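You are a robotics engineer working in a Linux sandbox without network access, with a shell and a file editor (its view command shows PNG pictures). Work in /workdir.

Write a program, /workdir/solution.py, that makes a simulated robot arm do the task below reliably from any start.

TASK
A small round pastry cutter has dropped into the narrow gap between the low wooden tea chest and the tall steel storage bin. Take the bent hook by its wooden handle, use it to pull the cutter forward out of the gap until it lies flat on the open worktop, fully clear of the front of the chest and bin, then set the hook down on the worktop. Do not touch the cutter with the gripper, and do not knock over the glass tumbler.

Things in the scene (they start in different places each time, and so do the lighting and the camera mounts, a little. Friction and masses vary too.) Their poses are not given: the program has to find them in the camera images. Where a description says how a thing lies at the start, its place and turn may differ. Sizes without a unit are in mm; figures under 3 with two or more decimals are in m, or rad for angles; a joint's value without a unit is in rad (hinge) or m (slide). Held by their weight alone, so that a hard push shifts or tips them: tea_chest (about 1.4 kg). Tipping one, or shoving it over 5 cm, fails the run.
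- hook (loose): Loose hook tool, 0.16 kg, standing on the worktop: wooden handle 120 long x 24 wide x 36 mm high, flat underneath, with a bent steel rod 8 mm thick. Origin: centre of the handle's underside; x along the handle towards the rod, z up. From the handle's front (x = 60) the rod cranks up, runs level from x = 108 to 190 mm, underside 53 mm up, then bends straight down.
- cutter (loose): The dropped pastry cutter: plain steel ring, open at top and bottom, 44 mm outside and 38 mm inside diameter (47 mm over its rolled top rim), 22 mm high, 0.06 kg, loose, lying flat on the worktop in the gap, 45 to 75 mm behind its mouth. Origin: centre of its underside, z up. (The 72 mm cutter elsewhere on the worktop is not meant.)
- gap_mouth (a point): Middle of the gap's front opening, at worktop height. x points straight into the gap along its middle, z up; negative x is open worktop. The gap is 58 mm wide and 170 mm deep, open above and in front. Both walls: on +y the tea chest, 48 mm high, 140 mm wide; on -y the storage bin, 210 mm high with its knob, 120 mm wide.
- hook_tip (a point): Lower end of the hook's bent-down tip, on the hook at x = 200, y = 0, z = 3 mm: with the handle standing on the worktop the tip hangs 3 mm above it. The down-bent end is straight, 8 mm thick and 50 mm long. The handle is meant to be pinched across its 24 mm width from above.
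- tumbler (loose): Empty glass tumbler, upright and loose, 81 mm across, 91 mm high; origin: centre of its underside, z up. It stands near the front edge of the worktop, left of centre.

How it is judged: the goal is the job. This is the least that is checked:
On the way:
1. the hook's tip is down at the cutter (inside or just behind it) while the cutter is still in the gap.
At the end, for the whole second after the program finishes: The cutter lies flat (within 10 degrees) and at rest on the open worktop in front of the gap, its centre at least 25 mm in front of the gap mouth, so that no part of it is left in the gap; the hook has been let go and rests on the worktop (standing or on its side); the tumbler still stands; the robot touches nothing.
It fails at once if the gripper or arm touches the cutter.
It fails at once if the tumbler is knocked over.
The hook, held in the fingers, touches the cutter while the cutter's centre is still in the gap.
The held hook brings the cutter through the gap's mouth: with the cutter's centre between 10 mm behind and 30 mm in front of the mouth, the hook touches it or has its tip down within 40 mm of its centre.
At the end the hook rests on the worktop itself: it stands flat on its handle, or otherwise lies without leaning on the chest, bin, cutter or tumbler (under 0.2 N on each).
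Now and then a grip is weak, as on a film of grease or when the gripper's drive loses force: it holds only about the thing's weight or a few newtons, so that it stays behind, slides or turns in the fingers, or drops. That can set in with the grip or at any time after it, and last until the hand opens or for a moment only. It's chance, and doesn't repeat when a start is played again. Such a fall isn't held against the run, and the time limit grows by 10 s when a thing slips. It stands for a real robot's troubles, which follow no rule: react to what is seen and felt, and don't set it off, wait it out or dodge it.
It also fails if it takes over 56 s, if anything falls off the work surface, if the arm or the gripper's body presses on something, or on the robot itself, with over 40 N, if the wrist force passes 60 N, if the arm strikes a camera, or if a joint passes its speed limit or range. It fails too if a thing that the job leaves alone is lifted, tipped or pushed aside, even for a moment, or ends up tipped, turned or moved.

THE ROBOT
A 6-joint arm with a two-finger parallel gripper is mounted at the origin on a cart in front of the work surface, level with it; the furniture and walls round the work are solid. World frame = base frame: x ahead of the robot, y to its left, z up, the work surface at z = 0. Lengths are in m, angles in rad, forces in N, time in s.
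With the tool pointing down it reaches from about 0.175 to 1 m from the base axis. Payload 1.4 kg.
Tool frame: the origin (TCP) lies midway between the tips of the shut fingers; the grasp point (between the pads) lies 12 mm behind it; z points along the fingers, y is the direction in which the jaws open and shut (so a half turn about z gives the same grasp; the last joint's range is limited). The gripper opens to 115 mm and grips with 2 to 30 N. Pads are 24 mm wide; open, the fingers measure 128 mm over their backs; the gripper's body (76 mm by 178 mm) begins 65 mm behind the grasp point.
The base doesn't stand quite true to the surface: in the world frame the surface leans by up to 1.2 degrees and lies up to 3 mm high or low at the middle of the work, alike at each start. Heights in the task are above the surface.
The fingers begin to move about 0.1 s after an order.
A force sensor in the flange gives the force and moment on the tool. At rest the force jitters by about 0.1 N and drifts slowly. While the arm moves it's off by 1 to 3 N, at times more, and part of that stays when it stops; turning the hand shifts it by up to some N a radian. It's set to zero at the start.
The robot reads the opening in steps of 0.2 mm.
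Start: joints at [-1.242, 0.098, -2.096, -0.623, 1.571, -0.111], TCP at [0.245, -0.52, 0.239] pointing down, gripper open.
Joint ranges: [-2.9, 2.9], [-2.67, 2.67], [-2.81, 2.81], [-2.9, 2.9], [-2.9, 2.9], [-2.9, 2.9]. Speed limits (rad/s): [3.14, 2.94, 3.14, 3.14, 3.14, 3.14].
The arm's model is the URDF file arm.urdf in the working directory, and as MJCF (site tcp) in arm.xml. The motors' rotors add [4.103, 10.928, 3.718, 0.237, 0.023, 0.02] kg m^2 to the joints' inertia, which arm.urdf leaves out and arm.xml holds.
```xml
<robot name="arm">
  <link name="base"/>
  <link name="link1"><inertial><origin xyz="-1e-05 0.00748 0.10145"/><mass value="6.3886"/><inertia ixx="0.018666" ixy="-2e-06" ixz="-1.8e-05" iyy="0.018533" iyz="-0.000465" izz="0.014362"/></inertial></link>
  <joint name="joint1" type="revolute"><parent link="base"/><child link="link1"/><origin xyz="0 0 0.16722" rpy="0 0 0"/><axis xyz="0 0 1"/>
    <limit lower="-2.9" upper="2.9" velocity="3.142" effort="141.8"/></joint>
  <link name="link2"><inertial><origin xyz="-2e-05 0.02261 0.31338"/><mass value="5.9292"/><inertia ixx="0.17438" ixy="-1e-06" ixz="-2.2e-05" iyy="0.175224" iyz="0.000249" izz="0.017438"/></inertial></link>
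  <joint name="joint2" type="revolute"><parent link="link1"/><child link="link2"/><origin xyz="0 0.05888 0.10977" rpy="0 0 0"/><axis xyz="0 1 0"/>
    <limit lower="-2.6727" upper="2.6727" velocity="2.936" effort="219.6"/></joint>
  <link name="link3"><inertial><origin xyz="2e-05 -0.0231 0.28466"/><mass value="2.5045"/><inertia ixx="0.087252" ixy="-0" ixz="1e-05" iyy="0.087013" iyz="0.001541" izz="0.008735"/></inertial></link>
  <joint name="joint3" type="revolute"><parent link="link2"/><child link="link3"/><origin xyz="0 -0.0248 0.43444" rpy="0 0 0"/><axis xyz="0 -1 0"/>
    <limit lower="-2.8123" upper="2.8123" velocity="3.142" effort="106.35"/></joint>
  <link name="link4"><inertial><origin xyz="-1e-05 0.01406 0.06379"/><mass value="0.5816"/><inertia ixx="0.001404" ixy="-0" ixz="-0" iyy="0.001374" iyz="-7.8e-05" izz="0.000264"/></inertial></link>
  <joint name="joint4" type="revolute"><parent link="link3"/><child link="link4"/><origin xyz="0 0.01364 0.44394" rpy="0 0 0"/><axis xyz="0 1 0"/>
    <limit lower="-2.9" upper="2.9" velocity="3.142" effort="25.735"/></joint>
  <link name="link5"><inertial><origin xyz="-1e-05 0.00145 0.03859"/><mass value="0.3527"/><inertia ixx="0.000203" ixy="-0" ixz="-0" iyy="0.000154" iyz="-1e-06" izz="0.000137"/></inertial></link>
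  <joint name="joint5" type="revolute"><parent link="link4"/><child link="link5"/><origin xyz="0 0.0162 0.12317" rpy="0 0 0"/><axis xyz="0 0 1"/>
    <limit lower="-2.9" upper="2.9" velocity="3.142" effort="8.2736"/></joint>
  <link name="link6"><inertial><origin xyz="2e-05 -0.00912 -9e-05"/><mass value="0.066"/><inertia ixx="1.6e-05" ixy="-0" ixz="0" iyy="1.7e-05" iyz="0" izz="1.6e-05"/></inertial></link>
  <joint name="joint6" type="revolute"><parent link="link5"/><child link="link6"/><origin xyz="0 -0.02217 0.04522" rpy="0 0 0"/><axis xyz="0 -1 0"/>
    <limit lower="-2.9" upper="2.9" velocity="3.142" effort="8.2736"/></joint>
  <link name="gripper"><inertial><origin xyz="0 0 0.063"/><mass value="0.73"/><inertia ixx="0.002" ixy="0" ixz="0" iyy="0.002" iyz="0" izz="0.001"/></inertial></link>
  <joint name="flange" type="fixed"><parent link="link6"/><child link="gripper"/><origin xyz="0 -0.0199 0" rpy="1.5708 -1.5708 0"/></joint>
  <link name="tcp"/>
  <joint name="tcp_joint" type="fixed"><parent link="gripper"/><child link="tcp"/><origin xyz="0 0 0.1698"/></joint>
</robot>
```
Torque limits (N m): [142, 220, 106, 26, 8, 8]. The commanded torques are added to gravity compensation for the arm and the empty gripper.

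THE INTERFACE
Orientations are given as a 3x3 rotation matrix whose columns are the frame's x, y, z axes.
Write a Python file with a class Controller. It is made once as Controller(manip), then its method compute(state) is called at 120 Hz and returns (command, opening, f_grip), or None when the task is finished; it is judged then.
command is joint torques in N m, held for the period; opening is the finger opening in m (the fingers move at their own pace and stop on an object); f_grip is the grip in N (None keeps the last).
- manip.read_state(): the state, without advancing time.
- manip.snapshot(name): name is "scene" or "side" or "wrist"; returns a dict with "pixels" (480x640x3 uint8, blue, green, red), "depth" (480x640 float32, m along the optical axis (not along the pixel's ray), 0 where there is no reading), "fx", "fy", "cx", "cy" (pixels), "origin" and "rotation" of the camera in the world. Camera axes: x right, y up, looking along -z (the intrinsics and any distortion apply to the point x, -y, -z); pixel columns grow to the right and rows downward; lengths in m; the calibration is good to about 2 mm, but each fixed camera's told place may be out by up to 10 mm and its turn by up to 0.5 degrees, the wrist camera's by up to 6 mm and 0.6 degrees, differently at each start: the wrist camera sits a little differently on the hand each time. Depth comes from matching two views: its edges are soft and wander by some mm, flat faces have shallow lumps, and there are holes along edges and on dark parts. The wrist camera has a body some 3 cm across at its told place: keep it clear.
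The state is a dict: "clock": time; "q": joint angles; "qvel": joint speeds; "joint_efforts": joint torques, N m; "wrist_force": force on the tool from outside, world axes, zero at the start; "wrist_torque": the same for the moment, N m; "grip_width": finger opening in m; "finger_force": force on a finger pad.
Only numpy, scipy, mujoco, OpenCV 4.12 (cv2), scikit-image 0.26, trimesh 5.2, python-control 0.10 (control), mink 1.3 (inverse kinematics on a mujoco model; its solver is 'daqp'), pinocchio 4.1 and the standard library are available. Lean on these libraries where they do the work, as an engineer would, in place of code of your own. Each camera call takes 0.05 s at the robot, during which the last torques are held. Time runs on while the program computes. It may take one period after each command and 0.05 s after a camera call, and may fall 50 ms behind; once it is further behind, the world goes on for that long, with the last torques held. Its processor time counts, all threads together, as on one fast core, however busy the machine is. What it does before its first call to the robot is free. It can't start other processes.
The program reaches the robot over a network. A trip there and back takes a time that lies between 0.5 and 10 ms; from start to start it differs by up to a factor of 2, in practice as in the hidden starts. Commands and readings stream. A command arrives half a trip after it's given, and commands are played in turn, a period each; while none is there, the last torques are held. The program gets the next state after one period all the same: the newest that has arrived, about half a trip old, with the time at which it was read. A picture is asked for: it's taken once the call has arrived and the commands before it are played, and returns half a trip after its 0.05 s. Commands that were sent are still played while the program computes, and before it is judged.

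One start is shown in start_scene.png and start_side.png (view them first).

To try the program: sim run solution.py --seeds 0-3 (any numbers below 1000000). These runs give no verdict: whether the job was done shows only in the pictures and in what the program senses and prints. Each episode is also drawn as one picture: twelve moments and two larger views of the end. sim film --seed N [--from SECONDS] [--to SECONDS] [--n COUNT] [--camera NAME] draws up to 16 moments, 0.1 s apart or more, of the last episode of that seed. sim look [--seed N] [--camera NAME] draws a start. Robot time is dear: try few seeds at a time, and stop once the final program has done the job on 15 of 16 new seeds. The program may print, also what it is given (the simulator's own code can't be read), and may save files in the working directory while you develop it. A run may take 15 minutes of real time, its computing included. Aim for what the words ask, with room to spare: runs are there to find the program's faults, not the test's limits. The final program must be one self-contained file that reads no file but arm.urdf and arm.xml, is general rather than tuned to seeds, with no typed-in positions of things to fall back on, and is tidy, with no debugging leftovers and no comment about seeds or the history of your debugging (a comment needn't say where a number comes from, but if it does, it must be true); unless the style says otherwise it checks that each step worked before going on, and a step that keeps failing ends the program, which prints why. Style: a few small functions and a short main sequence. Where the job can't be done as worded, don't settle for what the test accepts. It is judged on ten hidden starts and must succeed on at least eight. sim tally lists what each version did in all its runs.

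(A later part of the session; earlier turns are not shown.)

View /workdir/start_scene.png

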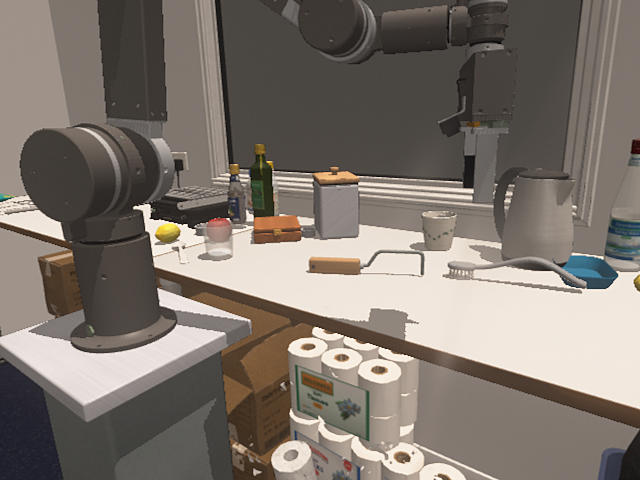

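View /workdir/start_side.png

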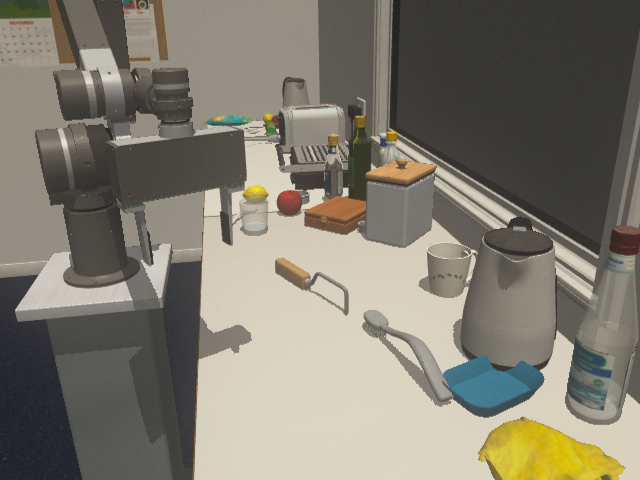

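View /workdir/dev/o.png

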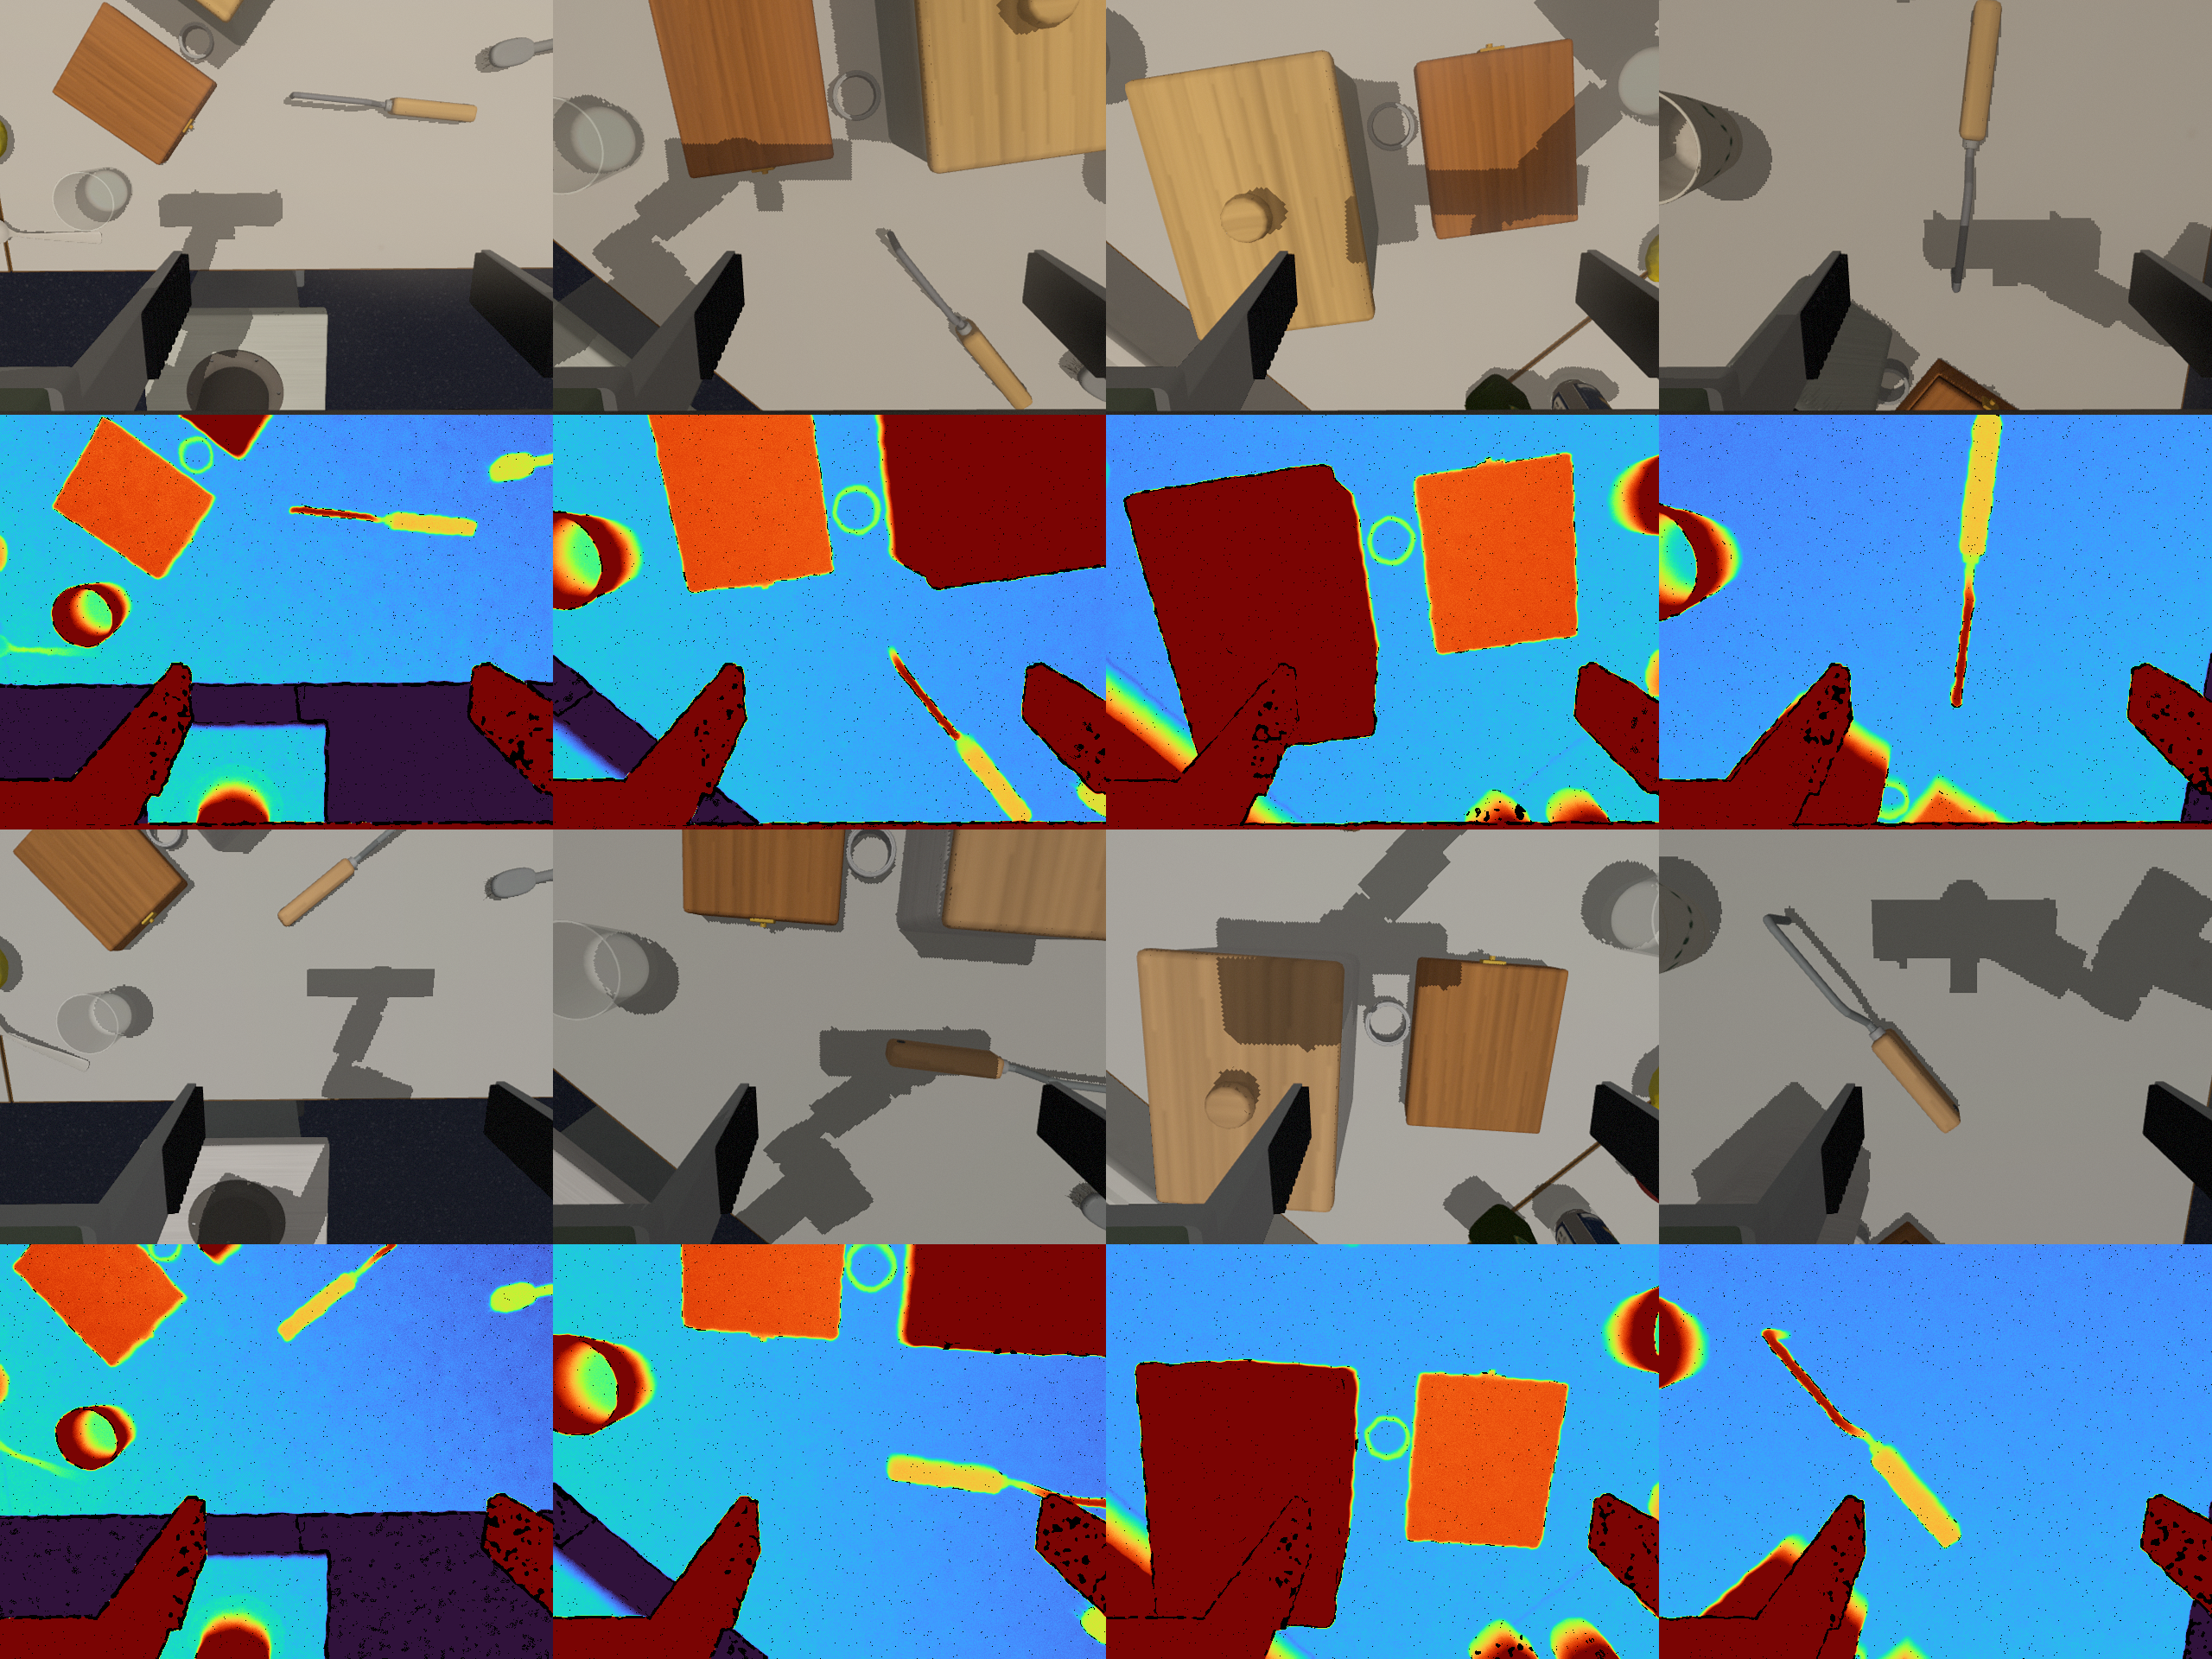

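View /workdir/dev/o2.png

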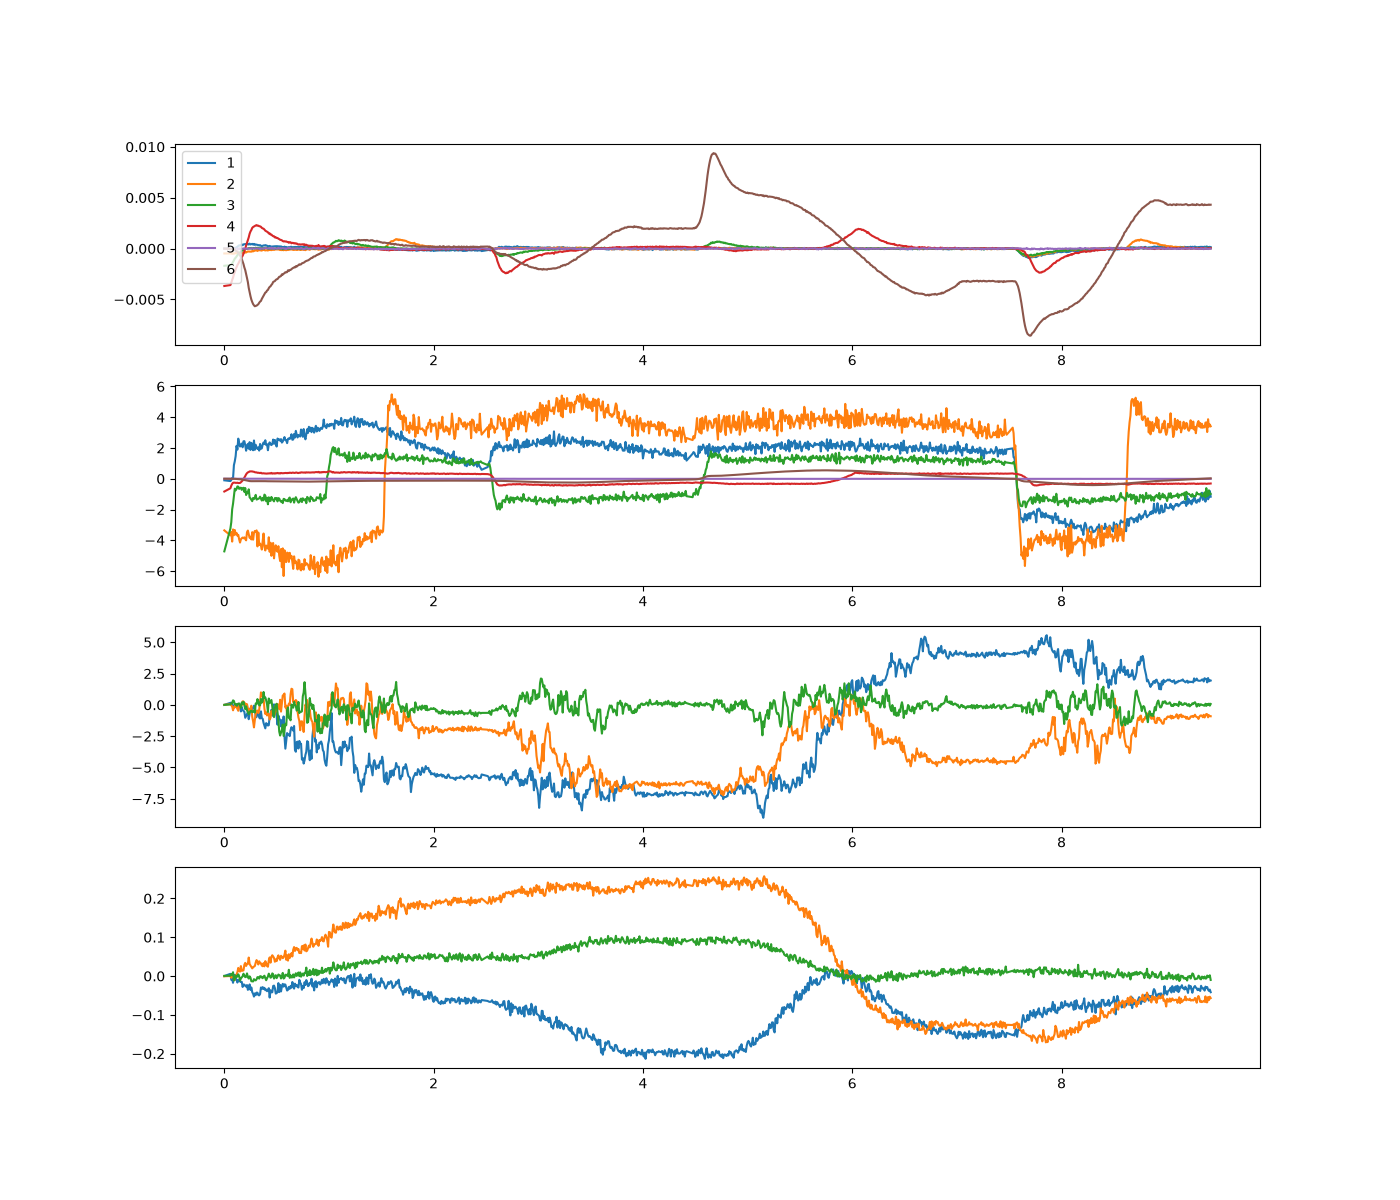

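```bash
cd /workdir; cat > solution.py <<'E'
"""Pull the pastry cutter out of the gap with the hook, then set the hook down.

Everything is found in the wrist camera's depth. Poses are in the worktop frame
(the base frame, levelled): (x, y, yaw) for things, (x, y, z, yaw, pitch) for the
hand. The steps are generators that yield once per control period.
"""
import cv2
import mink
import mujoco
import numpy as np
from scipy import ndimage
from scipy.interpolate import CubicSpline
from scipy.optimize import least_squares
from scipy.spatial.transform import Rotation

# Sizes of the things.
HANDLE = (0.120, 0.024, 0.036)
CHEST = (0.170, 0.140, 0.048)
GAP_WIDTH, RING_RADIUS, TIP_X, HOOK_MIDDLE_X = 0.058, 0.021, 0.200, 0.070
HOOK_SPINE = np.array([[-0.055, 0, 0.02], [0.065, 0, 0.02], [0.108, 0, 0.057],
                       [TIP_X, 0, 0.057], [TIP_X, 0, 0.003]])

# How the job is done.
SURVEY_XY, SURVEY_Z, LOOK_Z = (0.62, -0.10), 0.50, 0.27  # camera place; hand heights
GRIP_X, GRIP_Z, GRIP_FORCE = 0.035, 0.008, 30.0          # TCP in the hook's frame
WIDE, AJAR = 0.115, 0.055                                # finger openings
CARRY_LIFT, CARRY_PITCH, PULL_LIFT = 0.018, 0.11, 0.004  # carried tip up, to clear the rim
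STAND_OFF, PULL_OUT, CLEAR_OUT = 0.05, 0.085, 0.04       # distances in front of the mouth
ATTEMPTS = 4

# Outline of hand and held hook: discs (x, y, radius) about the TCP, x along the hook,
# keyed by the height above which things are in their way.
OUTLINE = {
    0.010: [(x, 0, 0.014) for x in np.linspace(-0.05, 0.07, 6) - GRIP_X] + [(0, 0, 0.035)],
    0.028: [(x, 0, 0.006) for x in np.linspace(0.09, TIP_X, 6) - GRIP_X],
    0.075: [(x, y, 0.025) for x in (-0.02, 0.02) for y in np.linspace(-0.07, 0.07, 5)],
}

# Joint servo.
PERIOD, WRIST_RANGE, FORCE_LIMIT = 1 / 120, 2.8, 25.0
KP = np.array([3500, 7000, 2800, 220, 25, 20])
KD = np.array([240, 500, 190, 13, 1.1, 0.9])
DRY_FRICTION = np.array([1.5, 2.8, 1.0, 0.28, 0.08, 0.08])
VISCOUS_FRICTION = np.array([2.0, 3.0, 0.6, 0.2, 0.15, 0.15])
MAX_TORQUE = np.array([100, 140, 70, 18, 6, 6])


class Failure(Exception):
    """The job cannot go on."""


class Mishap(Failure):
    """A step went wrong in a way that a fresh grasp may cure."""


# ---------------------------------------------------------------- geometry

def place(frame, x, y=0.0):
    """Worktop xy of a point given in a planar frame (or in an array of frames)."""
    c, s = np.cos(frame[..., 2]), np.sin(frame[..., 2])
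    return frame[..., :2] + np.stack([c * x - s * y, s * x + c * y], -1)


def local(frame, points):
    """x and y of worktop points in a planar frame."""
    c, s = np.cos(frame[2]), np.sin(frame[2])
    dx, dy = points[..., 0] - frame[0], points[..., 1] - frame[1]
    return c * dx + s * dy, c * dy - s * dx


def transform(rotation, origin):
    return np.block([[rotation, np.reshape(origin, (3, 1))], [np.zeros(3), 1]])


def apply(matrix, points):
    return points @ matrix[:3, :3].T + matrix[:3, 3]


def bearing(xy):
    return np.arctan2(xy[1], xy[0])


def wrist_turn(xy, yaw):
    """Roughly how far the last joint is from its middle with the hand at xy and yaw."""
    return (yaw - bearing(xy) + np.pi) % (2 * np.pi) - np.pi


# -------------------------------------------------------------- perception

def camera_points(shot):
    """Depth image as points in the camera's frame, NaN where there is no reading."""
    depth = np.where(shot["depth"] > 0, shot["depth"], np.nan)
    v, u = np.indices(depth.shape, sparse=True)
    return np.stack([(u - shot["cx"]) / shot["fx"] * depth,
                     (shot["cy"] - v) / shot["fy"] * depth, -depth], -1)


def fit_worktop(points):
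    """(a, b, c) of the plane z = a x + b y + c that most points near z = 0 lie on."""
    points = points[::6, ::6].reshape(-1, 3)
    rows, plane = np.c_[points[:, :2], np.ones(len(points))], np.zeros(3)
    for band in (0.025, 0.012, 0.006, 0.003, 0.003):
        near = abs(points[:, 2] - rows @ plane) < band
        if near.sum() < 500:
            raise Failure("the worktop is not in view")
        plane = np.linalg.lstsq(rows[near], points[near, 2], rcond=None)[0]
    return plane


def cloud(shot, camera):
    """Points seen from the given camera pose, z being the height above the worktop."""
    points = apply(camera, camera_points(shot))
    plane = fit_worktop(points)
    points[..., 2] -= points[..., :2] @ plane[:2] + plane[2]
    return points


def box_tops(points, size):
    """Yield both possible frames of every flat top that fits a box of this size."""
    level = (abs(points[..., 2] - size[2]) < 0.006).astype(np.uint8)
    level = cv2.morphologyEx(cv2.medianBlur(level, 3), cv2.MORPH_OPEN, np.ones((5, 5)))
    _, labels, stats, _ = cv2.connectedComponentsWithStats(level)
    for label in 1 + np.flatnonzero(stats[1:, cv2.CC_STAT_AREA] > 400):
        xy = points[(labels == label) & np.isfinite(points[..., 2])][:, :2]
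        centre, sides, angle = cv2.minAreaRect(xy.astype(np.float32))
        if np.allclose(sorted(sides, reverse=True), size[:2], atol=0.014):
            yaw = np.radians(angle + 90 * (sides[0] < sides[1]))
            yield np.r_[centre, yaw]
            yield np.r_[centre, yaw - np.pi]


def find_gap(points):
    """Frame of the gap's mouth: beside the chest, on the side where the tall bin is."""
    for chest in box_tops(points, CHEST):
        x, y = local(chest, points[points[..., 2] > 0.1])
        if np.sum((abs(x) < 0.08) & (abs(y + CHEST[1] / 2 + GAP_WIDTH + 0.03) < 0.05)) > 500:
            return np.r_[place(chest, -CHEST[0] / 2, -(CHEST[1] + GAP_WIDTH) / 2), chest[2]]
    raise Failure("the gap between chest and bin was not found")


def find_hook(points):
    """Frame of the standing hook: a handle with the level rod ahead of it."""
    for handle in box_tops(points, HANDLE):
        x, y = local(handle, points[abs(points[..., 2] - 0.057) < 0.01])
        rod = (x > 0.11) & (x < 0.19) & (abs(y) < 0.015)
        if rod.sum() > 40:
            return handle + [0, 0, np.median(y[rod] / x[rod])]
    raise Failure("the hook was not found standing on its handle")


def find_cutter(points, gap):
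    """Centre of the ring lying flat in the gap or in front of it."""
    rim = np.stack(local(gap, points[abs(points[..., 2] - 0.019) < 0.008]), -1)
    xs, ys = np.arange(-0.16, 0.17, 0.002), np.arange(-0.07, 0.07, 0.002)
    filled = (np.histogram2d(*rim.T, [xs, ys])[0] > 0).astype(float)
    radius = 0.002 * np.hypot(*np.mgrid[-13:14, -13:14])
    ring, hole = abs(radius - RING_RADIUS) < 0.002, radius < 0.014
    score = cv2.filter2D(filled, -1, ring / ring.sum() - hole / hole.sum())
    if score.max() < 0.45:
        raise Failure("the cutter was not found lying flat")
    i, j = np.unravel_index(score.argmax(), score.shape)
    return place(gap, xs[i] + 0.001, ys[j] + 0.001)


def calibrate(views, mount):
    """Camera-on-hand and worktop transforms that make two turned views agree."""
    normals, marks = [], []
    for shot, hand in views:
        plane = fit_worktop(apply(hand @ mount, camera_points(shot)))
        gap = find_gap(cloud(shot, hand @ mount))
        chest = place(gap, CHEST[0] / 2, (CHEST[1] + GAP_WIDTH) / 2)
        to_camera = np.linalg.inv(hand @ mount)
        normals.append(to_camera @ [-plane[0], -plane[1], 1, 0])
        marks.append(to_camera @ [*chest, plane @ [*chest, 1], 1])

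    def corrected(error):
        tilt = Rotation.from_rotvec([*error[:2], 0]).as_matrix()
        return transform(tilt @ mount[:3, :3], mount[:3, 3] + [*error[2:], 0])

    def seen(error, i):
        return (views[i][1] @ corrected(error) @ np.c_[normals[i], marks[i]])[:3].T

    error = least_squares(lambda e: (seen(e, 0) - seen(e, 1)).ravel(), np.zeros(4)).x
    normal, mark = seen(error, 1)
    lean = Rotation.from_rotvec(np.cross([0, 0, 1], normal)).as_matrix()
    return corrected(error), transform(lean, [0, 0, normal @ mark / normal[2]])


def without_hook(shot, camera, hook):
    """The points of a view, with those of the hook flattened onto the worktop."""
    spine = np.c_[place(hook, HOOK_SPINE[:, 0]), HOOK_SPINE[:, 2]]
    x, y, z = apply(np.linalg.inv(camera), spine).T
    pixels = np.c_[shot["cx"] - shot["fx"] * x / z, shot["cy"] + shot["fy"] * y / z]
    mask = np.zeros(shot["depth"].shape, np.uint8)
    for part, width in ((pixels[:2], 0.052), (pixels[1:], 0.026)):
        cv2.polylines(mask, [part.astype(np.int32)], False, 1, int(width * shot["fx"] / -z.max()))
    points = cloud(shot, camera)
    points[mask > 0, 2] = 0
    return points[::2, ::2].reshape(-1, 3)


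# ---------------------------------------------------------------- planning

class Obstacles:
    """Distance maps of what stands on the worktop; unseen ground counts as a low obstacle."""
    CELL, CORNER, SHAPE = 0.005, np.array([0.0, -0.8]), (200, 320)

    def __init__(self, points, camera_xy):
        points = points[points[:, 2] > -0.01]
        height = np.full(self.SHAPE, -1.0)
        np.maximum.at(height, self.cells(points[:, :2]), points[:, 2])
        height[~ndimage.binary_closing(height > -1, iterations=3)] = 0.02
        self.distance = {z: self.CELL * ndimage.distance_transform_edt(height < z) for z in OUTLINE}
        self.camera_xy = camera_xy

    def cells(self, xy):
        index = np.clip((xy - self.CORNER) / self.CELL, 0, np.subtract(self.SHAPE, 1)).astype(int)
        return index[..., 0], index[..., 1]

    def clearance(self, hands, facing):
        """Room round the hand (x, y, yaw) and a hook pointing along facing * its x axis."""
        discs = [(z, facing * x, y, r) for z in OUTLINE for x, y, r in OUTLINE[z]]
        discs.append((max(OUTLINE), *self.camera_xy, 0.025))
        return np.min([self.distance[z][self.cells(place(hands, x, y))] - r
                       for z, x, y, r in discs], 0)

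    def waypoint(self, start, goal, facing):
        """Hand pose (x, y, yaw) that makes a short, roomy way from start to goal."""
        shifts = np.linspace(-0.12, 0.12, 7)
        vias = np.array([[*((start + goal)[:2] / 2 + (dx, dy)), yaw] for dx in shifts
                         for dy in shifts for yaw in np.linspace(start[2], goal[2], 7)])
        paths = np.concatenate([np.linspace(start, vias, 25), np.linspace(vias, goal, 25)])
        room = self.clearance(paths, facing)
        steps = np.linalg.norm(np.diff(paths, axis=0) * [1, 1, 0.15], axis=2)
        cramped = np.maximum(1 - room[1:] / 0.04, 0) ** 2
        best = np.argmin((steps * (1 + 50 * cramped)).sum(0) + 5 * cramped.max(0))
        if room[:, best].min() < min(0.008, room[0, best] - 0.004):
            raise Failure("there is no clear way to carry the hook")
        return vias[best]


def hand_at(hook, x, facing):
    """Hand pose (x, y, yaw) on a frame's x axis, pointing along it (+1) or against it (-1)."""
    xy = place(hook, x)
    return np.r_[xy, bearing(xy) + wrist_turn(xy, hook[2] + np.pi * (facing < 0))]


def choose_facing(hook, obstacles):
    """Have the camera on the rod's side unless the wrist's range or an obstacle forbids it."""
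    def merit(facing):
        hands = [hand_at(hook, x, facing) for x in (GRIP_X, HOOK_MIDDLE_X)]
        reachable = all(abs(wrist_turn(hand, hand[2])) < WRIST_RANGE - 0.15 for hand in hands)
        return reachable, min(obstacles.clearance(hands[0], facing), 0.015)
    return max((1, -1), key=merit)


def posed(hand, z, pitch=0.0):
    return np.array([hand[0], hand[1], z, hand[2], pitch])


# ------------------------------------------------------------------- robot

class Robot:
    """Joint servo, straight hand moves, the gripper and the wrist camera."""

    def __init__(self, manip):
        self.model = mujoco.MjModel.from_xml_path("arm.xml")
        self.model.opt.gravity[:] = 0
        self.data = mujoco.MjData(self.model)
        self.arm = mink.Configuration(self.model)
        self.task = mink.FrameTask("tcp", "site", position_cost=1.0, orientation_cost=1.0)
        self.manip, self.state = manip, manip.read_state()
        self.hold(self.state["q"])
        self.integral, self.opening = np.zeros(6), WIDE
        self.worktop, self.mount, self.held = np.eye(4), None, None
        hand = self.hand()
        self.pose = np.r_[hand[:3, 3], bearing(hand[:, 0]), 0]

    def hold(self, q):
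        self.reference = (q.copy(), np.zeros(6), np.zeros(6))

    def hand(self):
        self.arm.update(self.state["q"])
        return self.arm.get_transform_frame_to_world("tcp", "site").as_matrix()

    def torques(self):
        q, speed, _ = self.data.qpos, self.data.qvel, self.data.qacc = self.reference
        mujoco.mj_inverse(self.model, self.data)
        spring = KP * (q - self.state["q"])
        self.integral = np.clip(self.integral + 4 * PERIOD * spring, -MAX_TORQUE / 12, MAX_TORQUE / 12)
        friction = DRY_FRICTION * np.tanh(speed / 0.01) + VISCOUS_FRICTION * speed
        feedback = spring + self.integral + KD * (speed - self.state["qvel"])
        return np.clip(self.data.qfrc_inverse + friction + feedback, -MAX_TORQUE, MAX_TORQUE)

    def joint_path(self, poses):
        """Joint angles for a row of hand poses, each solved from the one before."""
        self.arm.update(self.reference[0])
        for pose in poses:
            turn = Rotation.from_euler("xyz", [np.pi, -pose[4], pose[3]]).as_matrix()
            self.task.set_target(mink.SE3.from_matrix(self.worktop @ transform(turn, pose[:3])))
            for _ in range(3):
                self.arm.integrate_inplace(mink.solve_ik(self.arm, [self.task], 1.0, "daqp", 1e-9), 1.0)
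            if np.linalg.norm(self.task.compute_error(self.arm)) > 0.003:
                raise Failure(f"the hand cannot reach {pose.round(3)}")
            yield self.arm.q

    def wait(self, seconds):
        end = self.state["clock"] + seconds
        while self.state["clock"] < end:
            yield

    def move(self, goal, speed=0.6, turn_rate=2.3, until_contact=False):
        """Straight minimum-jerk move that watches the wrist force and the held hook."""
        start, knots = self.pose, np.linspace(0, 1, 10)
        joints = [self.reference[0], *self.joint_path(np.linspace(start, goal, len(knots))[1:])]
        path, distance = CubicSpline(knots, joints), np.linalg.norm((goal - start)[:3])
        duration = max(1.875 * distance / speed, 1.875 * abs(path(knots, 1)).max() / turn_rate,
                       0.3 + 1.3 * np.sqrt(distance))
        yield
        begun = checked = self.state["clock"]
        first_force, u = self.state["wrist_force"], 0.0
        while u < 1:
            u = min((self.state["clock"] - begun) / duration, 1.0)
            s = u ** 3 * (10 - 15 * u + 6 * u * u)
            ds = 30 * (u * (1 - u)) ** 2 / duration
            dds = 60 * u * (1 - u) * (1 - 2 * u) / duration ** 2
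            self.reference = (path(s), path(s, 1) * ds, path(s, 2) * ds ** 2 + path(s, 1) * dds)
            self.pose = start + s * (goal - start)
            yield
            force = self.state["wrist_force"]
            if until_contact and force[2] - first_force[2] > 6:
                return self.hold(self.state["q"])
            if np.linalg.norm(force) > max(FORCE_LIMIT, np.linalg.norm(first_force) + 8):
                self.hold(self.state["q"])
                raise Mishap("the hand met an obstacle")
            if self.held and (u == 1 or self.state["clock"] - checked > 0.3):
                checked = self.state["clock"]
                if self.slipped():
                    yield from self.brake(path, s, ds, start, goal)
                    raise Mishap("the hook slipped in the fingers")

    def brake(self, path, s, ds, start, goal, seconds=0.25):
        """Come to rest along the path from its point s, passed at the rate ds."""
        begun, t = self.state["clock"], 0.0
        while t < seconds:
            t = min(self.state["clock"] - begun, seconds)
            now = min(s + ds * t * (1 - t / seconds / 2), 1.0)
            tangent = path(now, 1) * ds * (now < 1)
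            self.reference = (path(now), tangent * (1 - t / seconds), -tangent / seconds)
            self.pose = start + now * (goal - start)
            yield
        self.hold(self.reference[0])

    def camera(self):
        """The wrist camera's pose in the worktop frame."""
        return np.linalg.inv(self.worktop) @ self.hand() @ self.mount

    def camera_xy(self):
        """The camera's place in the planar frame of the hand."""
        return self.mount[:2, 3] * [1, -1]

    def look(self, xy, yaw, z=LOOK_Z):
        """Bring the camera over xy and take a picture at rest."""
        hand = place(np.r_[xy, yaw], *-self.camera_xy())
        self.opening = WIDE
        yield from self.move(posed(np.r_[hand, yaw], z))
        yield from self.wait(0.2)
        return self.manip.snapshot("wrist")

    def remember_grip(self, hook):
        """Note the pixels along the top of the held hook and their depth."""
        shot = self.manip.snapshot("wrist")
        points = apply(self.camera(), camera_points(shot))
        ridge = (abs(local(hook, points)[1]) < 0.003) & (abs(points[..., 2] - 0.042) < 0.026)
        if ridge.sum() < 500:
            raise Mishap("the hook is not seen between the fingers")
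        self.held = (ridge, shot["depth"][ridge])

    def slipped(self):
        ridge, before = self.held
        depth = self.manip.snapshot("wrist")["depth"][ridge]
        moved = np.mean((depth > 0) & (abs(depth - before) > 0.003))
        return moved > 0.12 or abs(self.state["grip_width"] - HANDLE[1]) > 0.004


# ------------------------------------------------------------------- steps

def survey(robot):
    """Look over the worktop and into the gap; calibrate the camera from the two views."""
    shot = robot.manip.snapshot("wrist")
    robot.mount = np.linalg.inv(robot.hand()) @ transform(shot["rotation"], shot["origin"])
    wide = yield from robot.look(SURVEY_XY, 0.0, SURVEY_Z)
    views = [(wide, robot.hand())]
    gap = find_gap(cloud(wide, robot.camera()))
    above = place(gap, 0.05, 0.02)
    yaw = bearing(above) + np.clip(wrist_turn(above, gap[2] + np.pi), -2.4, 2.4)
    close = yield from robot.look(above, yaw)
    views.append((close, robot.hand()))
    robot.mount, robot.worktop = calibrate(views, robot.mount)
    yield from robot.wait(0.3)
    views = [(shot, np.linalg.inv(robot.worktop) @ hand @ robot.mount) for shot, hand in views]
    hook, points = find_hook(cloud(*views[0])), cloud(*views[1])
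    gap = find_gap(points)
    yield from robot.wait(0.3)
    standing = np.concatenate([without_hook(*view, hook) for view in views])
    standing = standing[standing[:, 2] < LOOK_Z - 0.03]  # leaves out the fingers
    return gap, find_cutter(points, gap), hook, Obstacles(standing, robot.camera_xy())


def look_at_hook(robot, hook, facing):
    hand = hand_at(hook, HOOK_MIDDLE_X, facing)
    shot = yield from robot.look(place(hand, *robot.camera_xy() + [0.02, 0]), hand[2])
    return cloud(shot, robot.camera())


def grasp(robot, hook, facing):
    """Pinch the handle from above."""
    hand = hand_at(hook, GRIP_X, facing)
    robot.opening = AJAR
    yield from robot.move(posed(hand, LOOK_Z - 0.03))
    yield from robot.move(posed(hand, HANDLE[2] + 0.012))
    yield from robot.move(posed(hand, GRIP_Z), speed=0.08, until_contact=True)
    if robot.pose[2] > GRIP_Z + 0.003:
        raise Mishap("the fingers were stopped above the handle")
    robot.opening = 0.0
    yield from robot.wait(0.8)
    if abs(robot.state["grip_width"] - HANDLE[1]) > 0.004:
        raise Mishap("the fingers did not close on the handle")
    robot.remember_grip(hand)


def carry(robot, hand, facing, speed=0.25):
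    yield from robot.move(posed(hand, GRIP_Z + CARRY_LIFT, facing * CARRY_PITCH), speed, 1.8)


def pull_cutter(robot, gap, cutter, obstacles, facing):
    """Carry the hook up the gap, dip its tip into the ring and draw it out."""
    def tip_at(x, y):
        return hand_at(np.r_[place(gap, x, y), gap[2]], GRIP_X - TIP_X, facing)

    x, y = local(gap, cutter)
    start, ready = robot.pose[[0, 1, 3]], tip_at(min(x, -STAND_OFF), y)
    over, out = tip_at(x, y), tip_at(-PULL_OUT, 0.0)
    for hand in (start, obstacles.waypoint(start, ready, facing), ready, over):
        yield from carry(robot, hand, facing)
    yield from robot.move(posed(over, GRIP_Z + PULL_LIFT), speed=0.03)
    yield from robot.move(posed(out, GRIP_Z + PULL_LIFT), speed=0.10)


def move_aside(robot, obstacles, facing):
    """Lift the tip out of the ring and take the hook to the roomier side of it."""
    here = robot.pose[[0, 1, 3]]
    sides = np.array([np.r_[place(here, 0.0, y), here[2]] for y in (-0.06, 0.06)])
    yield from carry(robot, here, facing, speed=0.04)
    yield from carry(robot, sides[obstacles.clearance(sides, facing).argmax()], facing)


def set_down(robot, facing):
    """Lower the hook, let go and rise; returns where the hook should now stand."""
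    hand, robot.held = robot.pose[[0, 1, 3]], None
    if robot.opening == 0:
        yield from robot.move(posed(hand, GRIP_Z - 0.001), speed=0.03, until_contact=True)
    robot.opening = AJAR
    yield from robot.wait(0.6)
    if robot.state["grip_width"] < AJAR - 0.01:
        raise Failure("the fingers did not open")
    yield from robot.move(posed(hand, LOOK_Z))
    return np.r_[place(hand, -facing * GRIP_X), hand[2] + np.pi * (facing < 0)]


def job(robot):
    gap, cutter, hook, obstacles = yield from survey(robot)
    facing = choose_facing(hook, obstacles)
    hook = find_hook((yield from look_at_hook(robot, hook, facing)))
    for _ in range(ATTEMPTS):
        try:
            yield from grasp(robot, hook, facing)
            if local(gap, cutter)[0] > -CLEAR_OUT:
                yield from pull_cutter(robot, gap, cutter, obstacles, facing)
            yield from move_aside(robot, obstacles, facing)
        except Mishap as mishap:
            print(f"At {robot.state['clock']:.1f} s {mishap}; letting go to look again.")
        hook = yield from set_down(robot, facing)
        shot = yield from robot.look(place(gap, 0.0, 0.015), robot.pose[3])
        cutter = find_cutter(cloud(shot, robot.camera()), gap)
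        hook = find_hook((yield from look_at_hook(robot, hook, facing)))
        out, apart = -local(gap, cutter)[0], np.linalg.norm(place(hook, TIP_X) - cutter)
        if out >= CLEAR_OUT and apart > RING_RADIUS + 0.012:
            print(f"Done: the cutter lies {1000 * out:.0f} mm in front of the gap, the hook beside it.")
            return
    raise Failure(f"the job is not done after {ATTEMPTS} attempts")


class Controller:
    def __init__(self, manip):
        self.robot = Robot(manip)
        self.steps = job(self.robot)

    def compute(self, state):
        self.robot.state = state
        try:
            next(self.steps)
        except StopIteration:
            return None
        except Failure as failure:
            print(f"Giving up: {failure}.")
            return None
        return self.robot.torques(), self.robot.opening, GRIP_FORCE
E
cat > dev/t.py <<'E'
import sys,glob,pickle,time; sys.path.insert(0,'.')
from solution import *
np.set_printoptions(precision=4,suppress=True,linewidth=150)
class M:
    def read_state(s): return {'q':np.array([-1.242, 0.098, -2.096, -0.623, 1.571, -0.111])}
r=Robot(M())
t=time.process_time();print(list(r.joint_path(np.linspace(r.pose,[.55,-.12,.5,0,0],10)[1:]))[-1],time.process_time()-t)
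for f in sorted(glob.glob('dev/w_*.pkl')):
    S,L=pickle.load(open(f,'rb')); V=[]
    for s in S: r.state={'q':s['q']}; V.append((s,r.hand()))
    mount=np.linalg.inv(V[0][1])@transform(S[0]['rotation'],S[0]['origin'])
    def show(m,W):
      for s,h in V:
        t=time.process_time();c=np.linalg.inv(W)@h@m;P=cloud(s,c);o=[fit_worktop(apply(c,camera_points(s)))]
        for fn in (find_gap,find_hook,lambda P:find_cutter(P,find_gap(P))):
            try:o.append(fn(P))
            except Failure as e:o.append(None)
        print(*o,round(time.process_time()-t,3))
    show(mount,np.eye(4))
    try:
        m,W=calibrate([V[0],V[2]],mount);print(m-mount,W,sep='\n');show(m,W)
    except Failure as e: print(e)
E
python dev/t.py
```

```text
[-0.3286 -0.1223 -1.6848  0.0083  1.5708 -0.3286] 0.004680585000000015
[-0.0114  0.0092  0.0086] [ 0.5412 -0.005   0.9409] [ 0.4826 -0.2908  1.4725] [0.5744 0.0388] 0.039
[-0.0106  0.0058  0.0082] [ 0.5351 -0.013   0.9372] [ 0.4812 -0.2932  1.4724] [0.5732 0.0372] 0.029
[-0.0037  0.0095  0.0043] [ 0.5488 -0.0122  0.9446] None [0.5803 0.033 ] 0.032
[-0.0059  0.0116  0.0067] None [ 0.4887 -0.2958  1.472 ] None 0.024
[[-0.      0.001  -0.0038  0.0001]
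 [-0.      0.0004 -0.0015  0.0042]
 [-0.0015 -0.0038 -0.0009  0.    ]
 [ 0.      0.      0.      0.    ]]
[[ 1.      0.      0.0075  0.    ]
 [ 0.      1.     -0.0077  0.    ]
 [-0.0075  0.0077  0.9999  0.0065]
 [ 0.      0.      0.      1.    ]]
[ 0.     -0.      0.0002] [ 0.5432 -0.0098  0.9411] [ 0.4847 -0.2957  1.4751] [0.5764 0.0341] 0.025
[ 0.0007 -0.0001 -0.0004] [ 0.5393 -0.0148  0.9372] [ 0.4855 -0.2951  1.4749] [0.5774 0.0354] 0.029
[ 0. -0.  0.] [ 0.544  -0.0096  0.9446] None [0.5771 0.0343] 0.028
[ 0.0001 -0.     -0.0001] None [ 0.4838 -0.2972  1.4737] None 0.019
[-0.0106  0.0152  0.0083] None [ 0.5443 -0.1247 -0.9159] None 0.025
[-0.0146  0.0107  0.0103] None [ 0.5465 -0.1271 -0.9023] None 0.023
[0.0002 0.0047 0.0021] [0.582  0.0301 0.7304] None [0.6316 0.0812] 0.036
[0.0003 0.0108 0.0032] None [ 0.546  -0.1244 -0.9048] None 0.022
the gap between chest and bin was not found
```

```bash
cd /workdir; cat > dev/tail.py <<'E'

import pickle
np.set_printoptions(precision=4,suppress=True,linewidth=170)
_R=[None]; _shots=[]; _log=[]; _sl=[]
def _wrap(n,show):
    f=globals()[n]
    def g(*a,**k):
        r=f(*a,**k); print('%.1f'%_R[0].state['clock'],n,r if show else ''); return r
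    globals()[n]=g
for n in ('find_hook','find_cutter','choose_facing'): _wrap(n,1)
for n in ('pull_cutter','move_aside','set_down'): _wrap(n,0)
_sv=survey
def survey(r):
    o=yield from _sv(r); print('gap',o[0],'cutter',np.array(local(o[0],o[1])),'mount',r.mount[:3,3],'W',r.worktop[2]); return o
_wp=Obstacles.waypoint
def wp(s,a,b,f):
    v=_wp(s,a,b,f); c=s.clearance(np.r_[np.linspace(a,v,25),np.linspace(v,b,25)],f); print('path',a,v,b,'room %.3f %.3f'%(c[0],c.min())); _R.append(s.distance); return v
Obstacles.waypoint=wp
_slp=Robot.slipped
def sl(s):
    r=_slp(s); d=_shots[-1]['depth'][s.held[0]]
    _sl.append(round(float(np.mean((d>0)&(abs(d-s.held[1])>.003))),2)); return r
Robot.slipped=sl
class _M:
    def __init__(s,m): s.m=m; s.read_state=m.read_state
    def snapshot(s,n):
        x=s.m.snapshot(n); r=_R[0]
        _shots.append(dict(x,t=r.state['clock'],held=r.opening==0,cam=None if r.mount is None else r.camera())); return x
_C=Controller
class Controller(_C):
    def __init__(s,m): super().__init__(_M(m)); _R[0]=s.robot
    def compute(s,st):
        o=super().compute(st); r=s.robot
        _log.append(np.r_[st['clock'],r.reference[0]-st['q'],st['wrist_force'],st['wrist_torque'],st['grip_width'],st['finger_force'],r.pose])
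        if o is None:
            n='dev/log_%d.pkl'%(abs(_log[0][10])*1e9%1e5); print('slip',_sl if max(_sl+[0])>.03 else 'none',n)
            pickle.dump((_shots,np.array(_log),_R[1:2]),open('/workdir/'+n,'wb'))
        return o
E
cat > dev/run.sh <<'E'
cd /workdir; cat solution.py dev/tail.py $2 > dev/logged.py; sim run dev/logged.py --seeds $1
E
sed -i 's/atol=0.014/atol=0.011/' solution.py; time sh dev/run.sh 0-1
```

```text
seed 0: stopped at 5.17 s: the program stopped with an error, or used up its computing time (5.17 s)
  peaks (forces smoothed over 0.04 s; joint_speed as a share of its limit): {'wrist_N': 0.84, 'joint_speed': 0.72}
  printed:
    /workdir/dev/logged.py:217: RuntimeWarning: invalid value encountered in cast
      index = np.clip((xy - self.CORNER) / self.CELL, 0, np.subtract(self.SHAPE, 1)).astype(int)
    Traceback (most recent call last):
      File "/workdir/dev/logged.py", line 541, in compute
        o=super().compute(st); r=s.robot
      File "/workdir/dev/logged.py", line 502, in compute
        next(self.steps)
        ~~~~^^^^^^^^^^^^
      File "/workdir/dev/logged.py", line 472, in job
        gap, cutter, hook, obstacles = yield from survey(robot)
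                                       ^^^^^^^^^^^^^^^^^^^^^^^^
      File "/workdir/dev/logged.py", line 522, in survey
        o=yield from _sv(r); print('gap',o[0],'cutter',np.array(local(o[0],o[1])),'mount',r.mount[:3,3],'W',r.worktop[2]); return o
          ^^^^^^^^^^^^^^^^^
      File "/workdir/dev/logged.py", line 407, in survey
        return gap, find_cutter(points, gap), hook, Obstacles(standing, robot.camera_xy())
                                                    ~~~~~~~~~^^^^^^^^^^^^^^^^^^^^^^^^^^^^^
      File "/workdir/dev/logged.py", line 211, in __init__
        np.maximum.at(height, self.cells(points[:, :2]), points[:, 2])
        ~~~~~~~~~~~~~^^^^^^^^^^^^^^^^^^^^^^^^^^^^^^^^^^^^^^^^^^^^^^^^^
    IndexError: index -9223372036854775808 is out of bounds for axis 0 with size 200
    4.9 find_hook [ 0.5479 -0.1269 -0.9011]
    5.2 find_cutter [0.63   0.0775]
seed 1: stopped at 5.06 s: the program stopped with an error, or used up its computing time (5.06 s)
  peaks (forces smoothed over 0.04 s; joint_speed as a share of its limit): {'wrist_N': 0.84, 'joint_speed': 0.73}
  printed:
    /workdir/dev/logged.py:217: RuntimeWarning: invalid value encountered in cast
      index = np.clip((xy - self.CORNER) / self.CELL, 0, np.subtract(self.SHAPE, 1)).astype(int)
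    Traceback (most recent call last):
      File "/workdir/dev/logged.py", line 541, in compute
        o=super().compute(st); r=s.robot
      File "/workdir/dev/logged.py", line 502, in compute
        next(self.steps)
        ~~~~^^^^^^^^^^^^
      File "/workdir/dev/logged.py", line 472, in job
        gap, cutter, hook, obstacles = yield from survey(robot)
                                       ^^^^^^^^^^^^^^^^^^^^^^^^
      File "/workdir/dev/logged.py", line 522, in survey
        o=yield from _sv(r); print('gap',o[0],'cutter',np.array(local(o[0],o[1])),'mount',r.mount[:3,3],'W',r.worktop[2]); return o
          ^^^^^^^^^^^^^^^^^
      File "/workdir/dev/logged.py", line 407, in survey
        return gap, find_cutter(points, gap), hook, Obstacles(standing, robot.camera_xy())
                                                    ~~~~~~~~~^^^^^^^^^^^^^^^^^^^^^^^^^^^^^
      File "/workdir/dev/logged.py", line 211, in __init__
        np.maximum.at(height, self.cells(points[:, :2]), points[:, 2])
        ~~~~~~~~~~~~~^^^^^^^^^^^^^^^^^^^^^^^^^^^^^^^^^^^^^^^^^^^^^^^^^
    IndexError: index -9223372036854775808 is out of bounds for axis 0 with size 200
    4.8 find_hook [ 0.4855 -0.2959  1.4768]
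    5.1 find_cutter [0.5769 0.0342]
seed 0 drawn, picture: /workdir/pics/film_6_0.png
seed 1 drawn, picture: /workdir/pics/film_6_1.png
2 run

real	0m9.071s
user	0m0.031s
sys	0m0.000s
```

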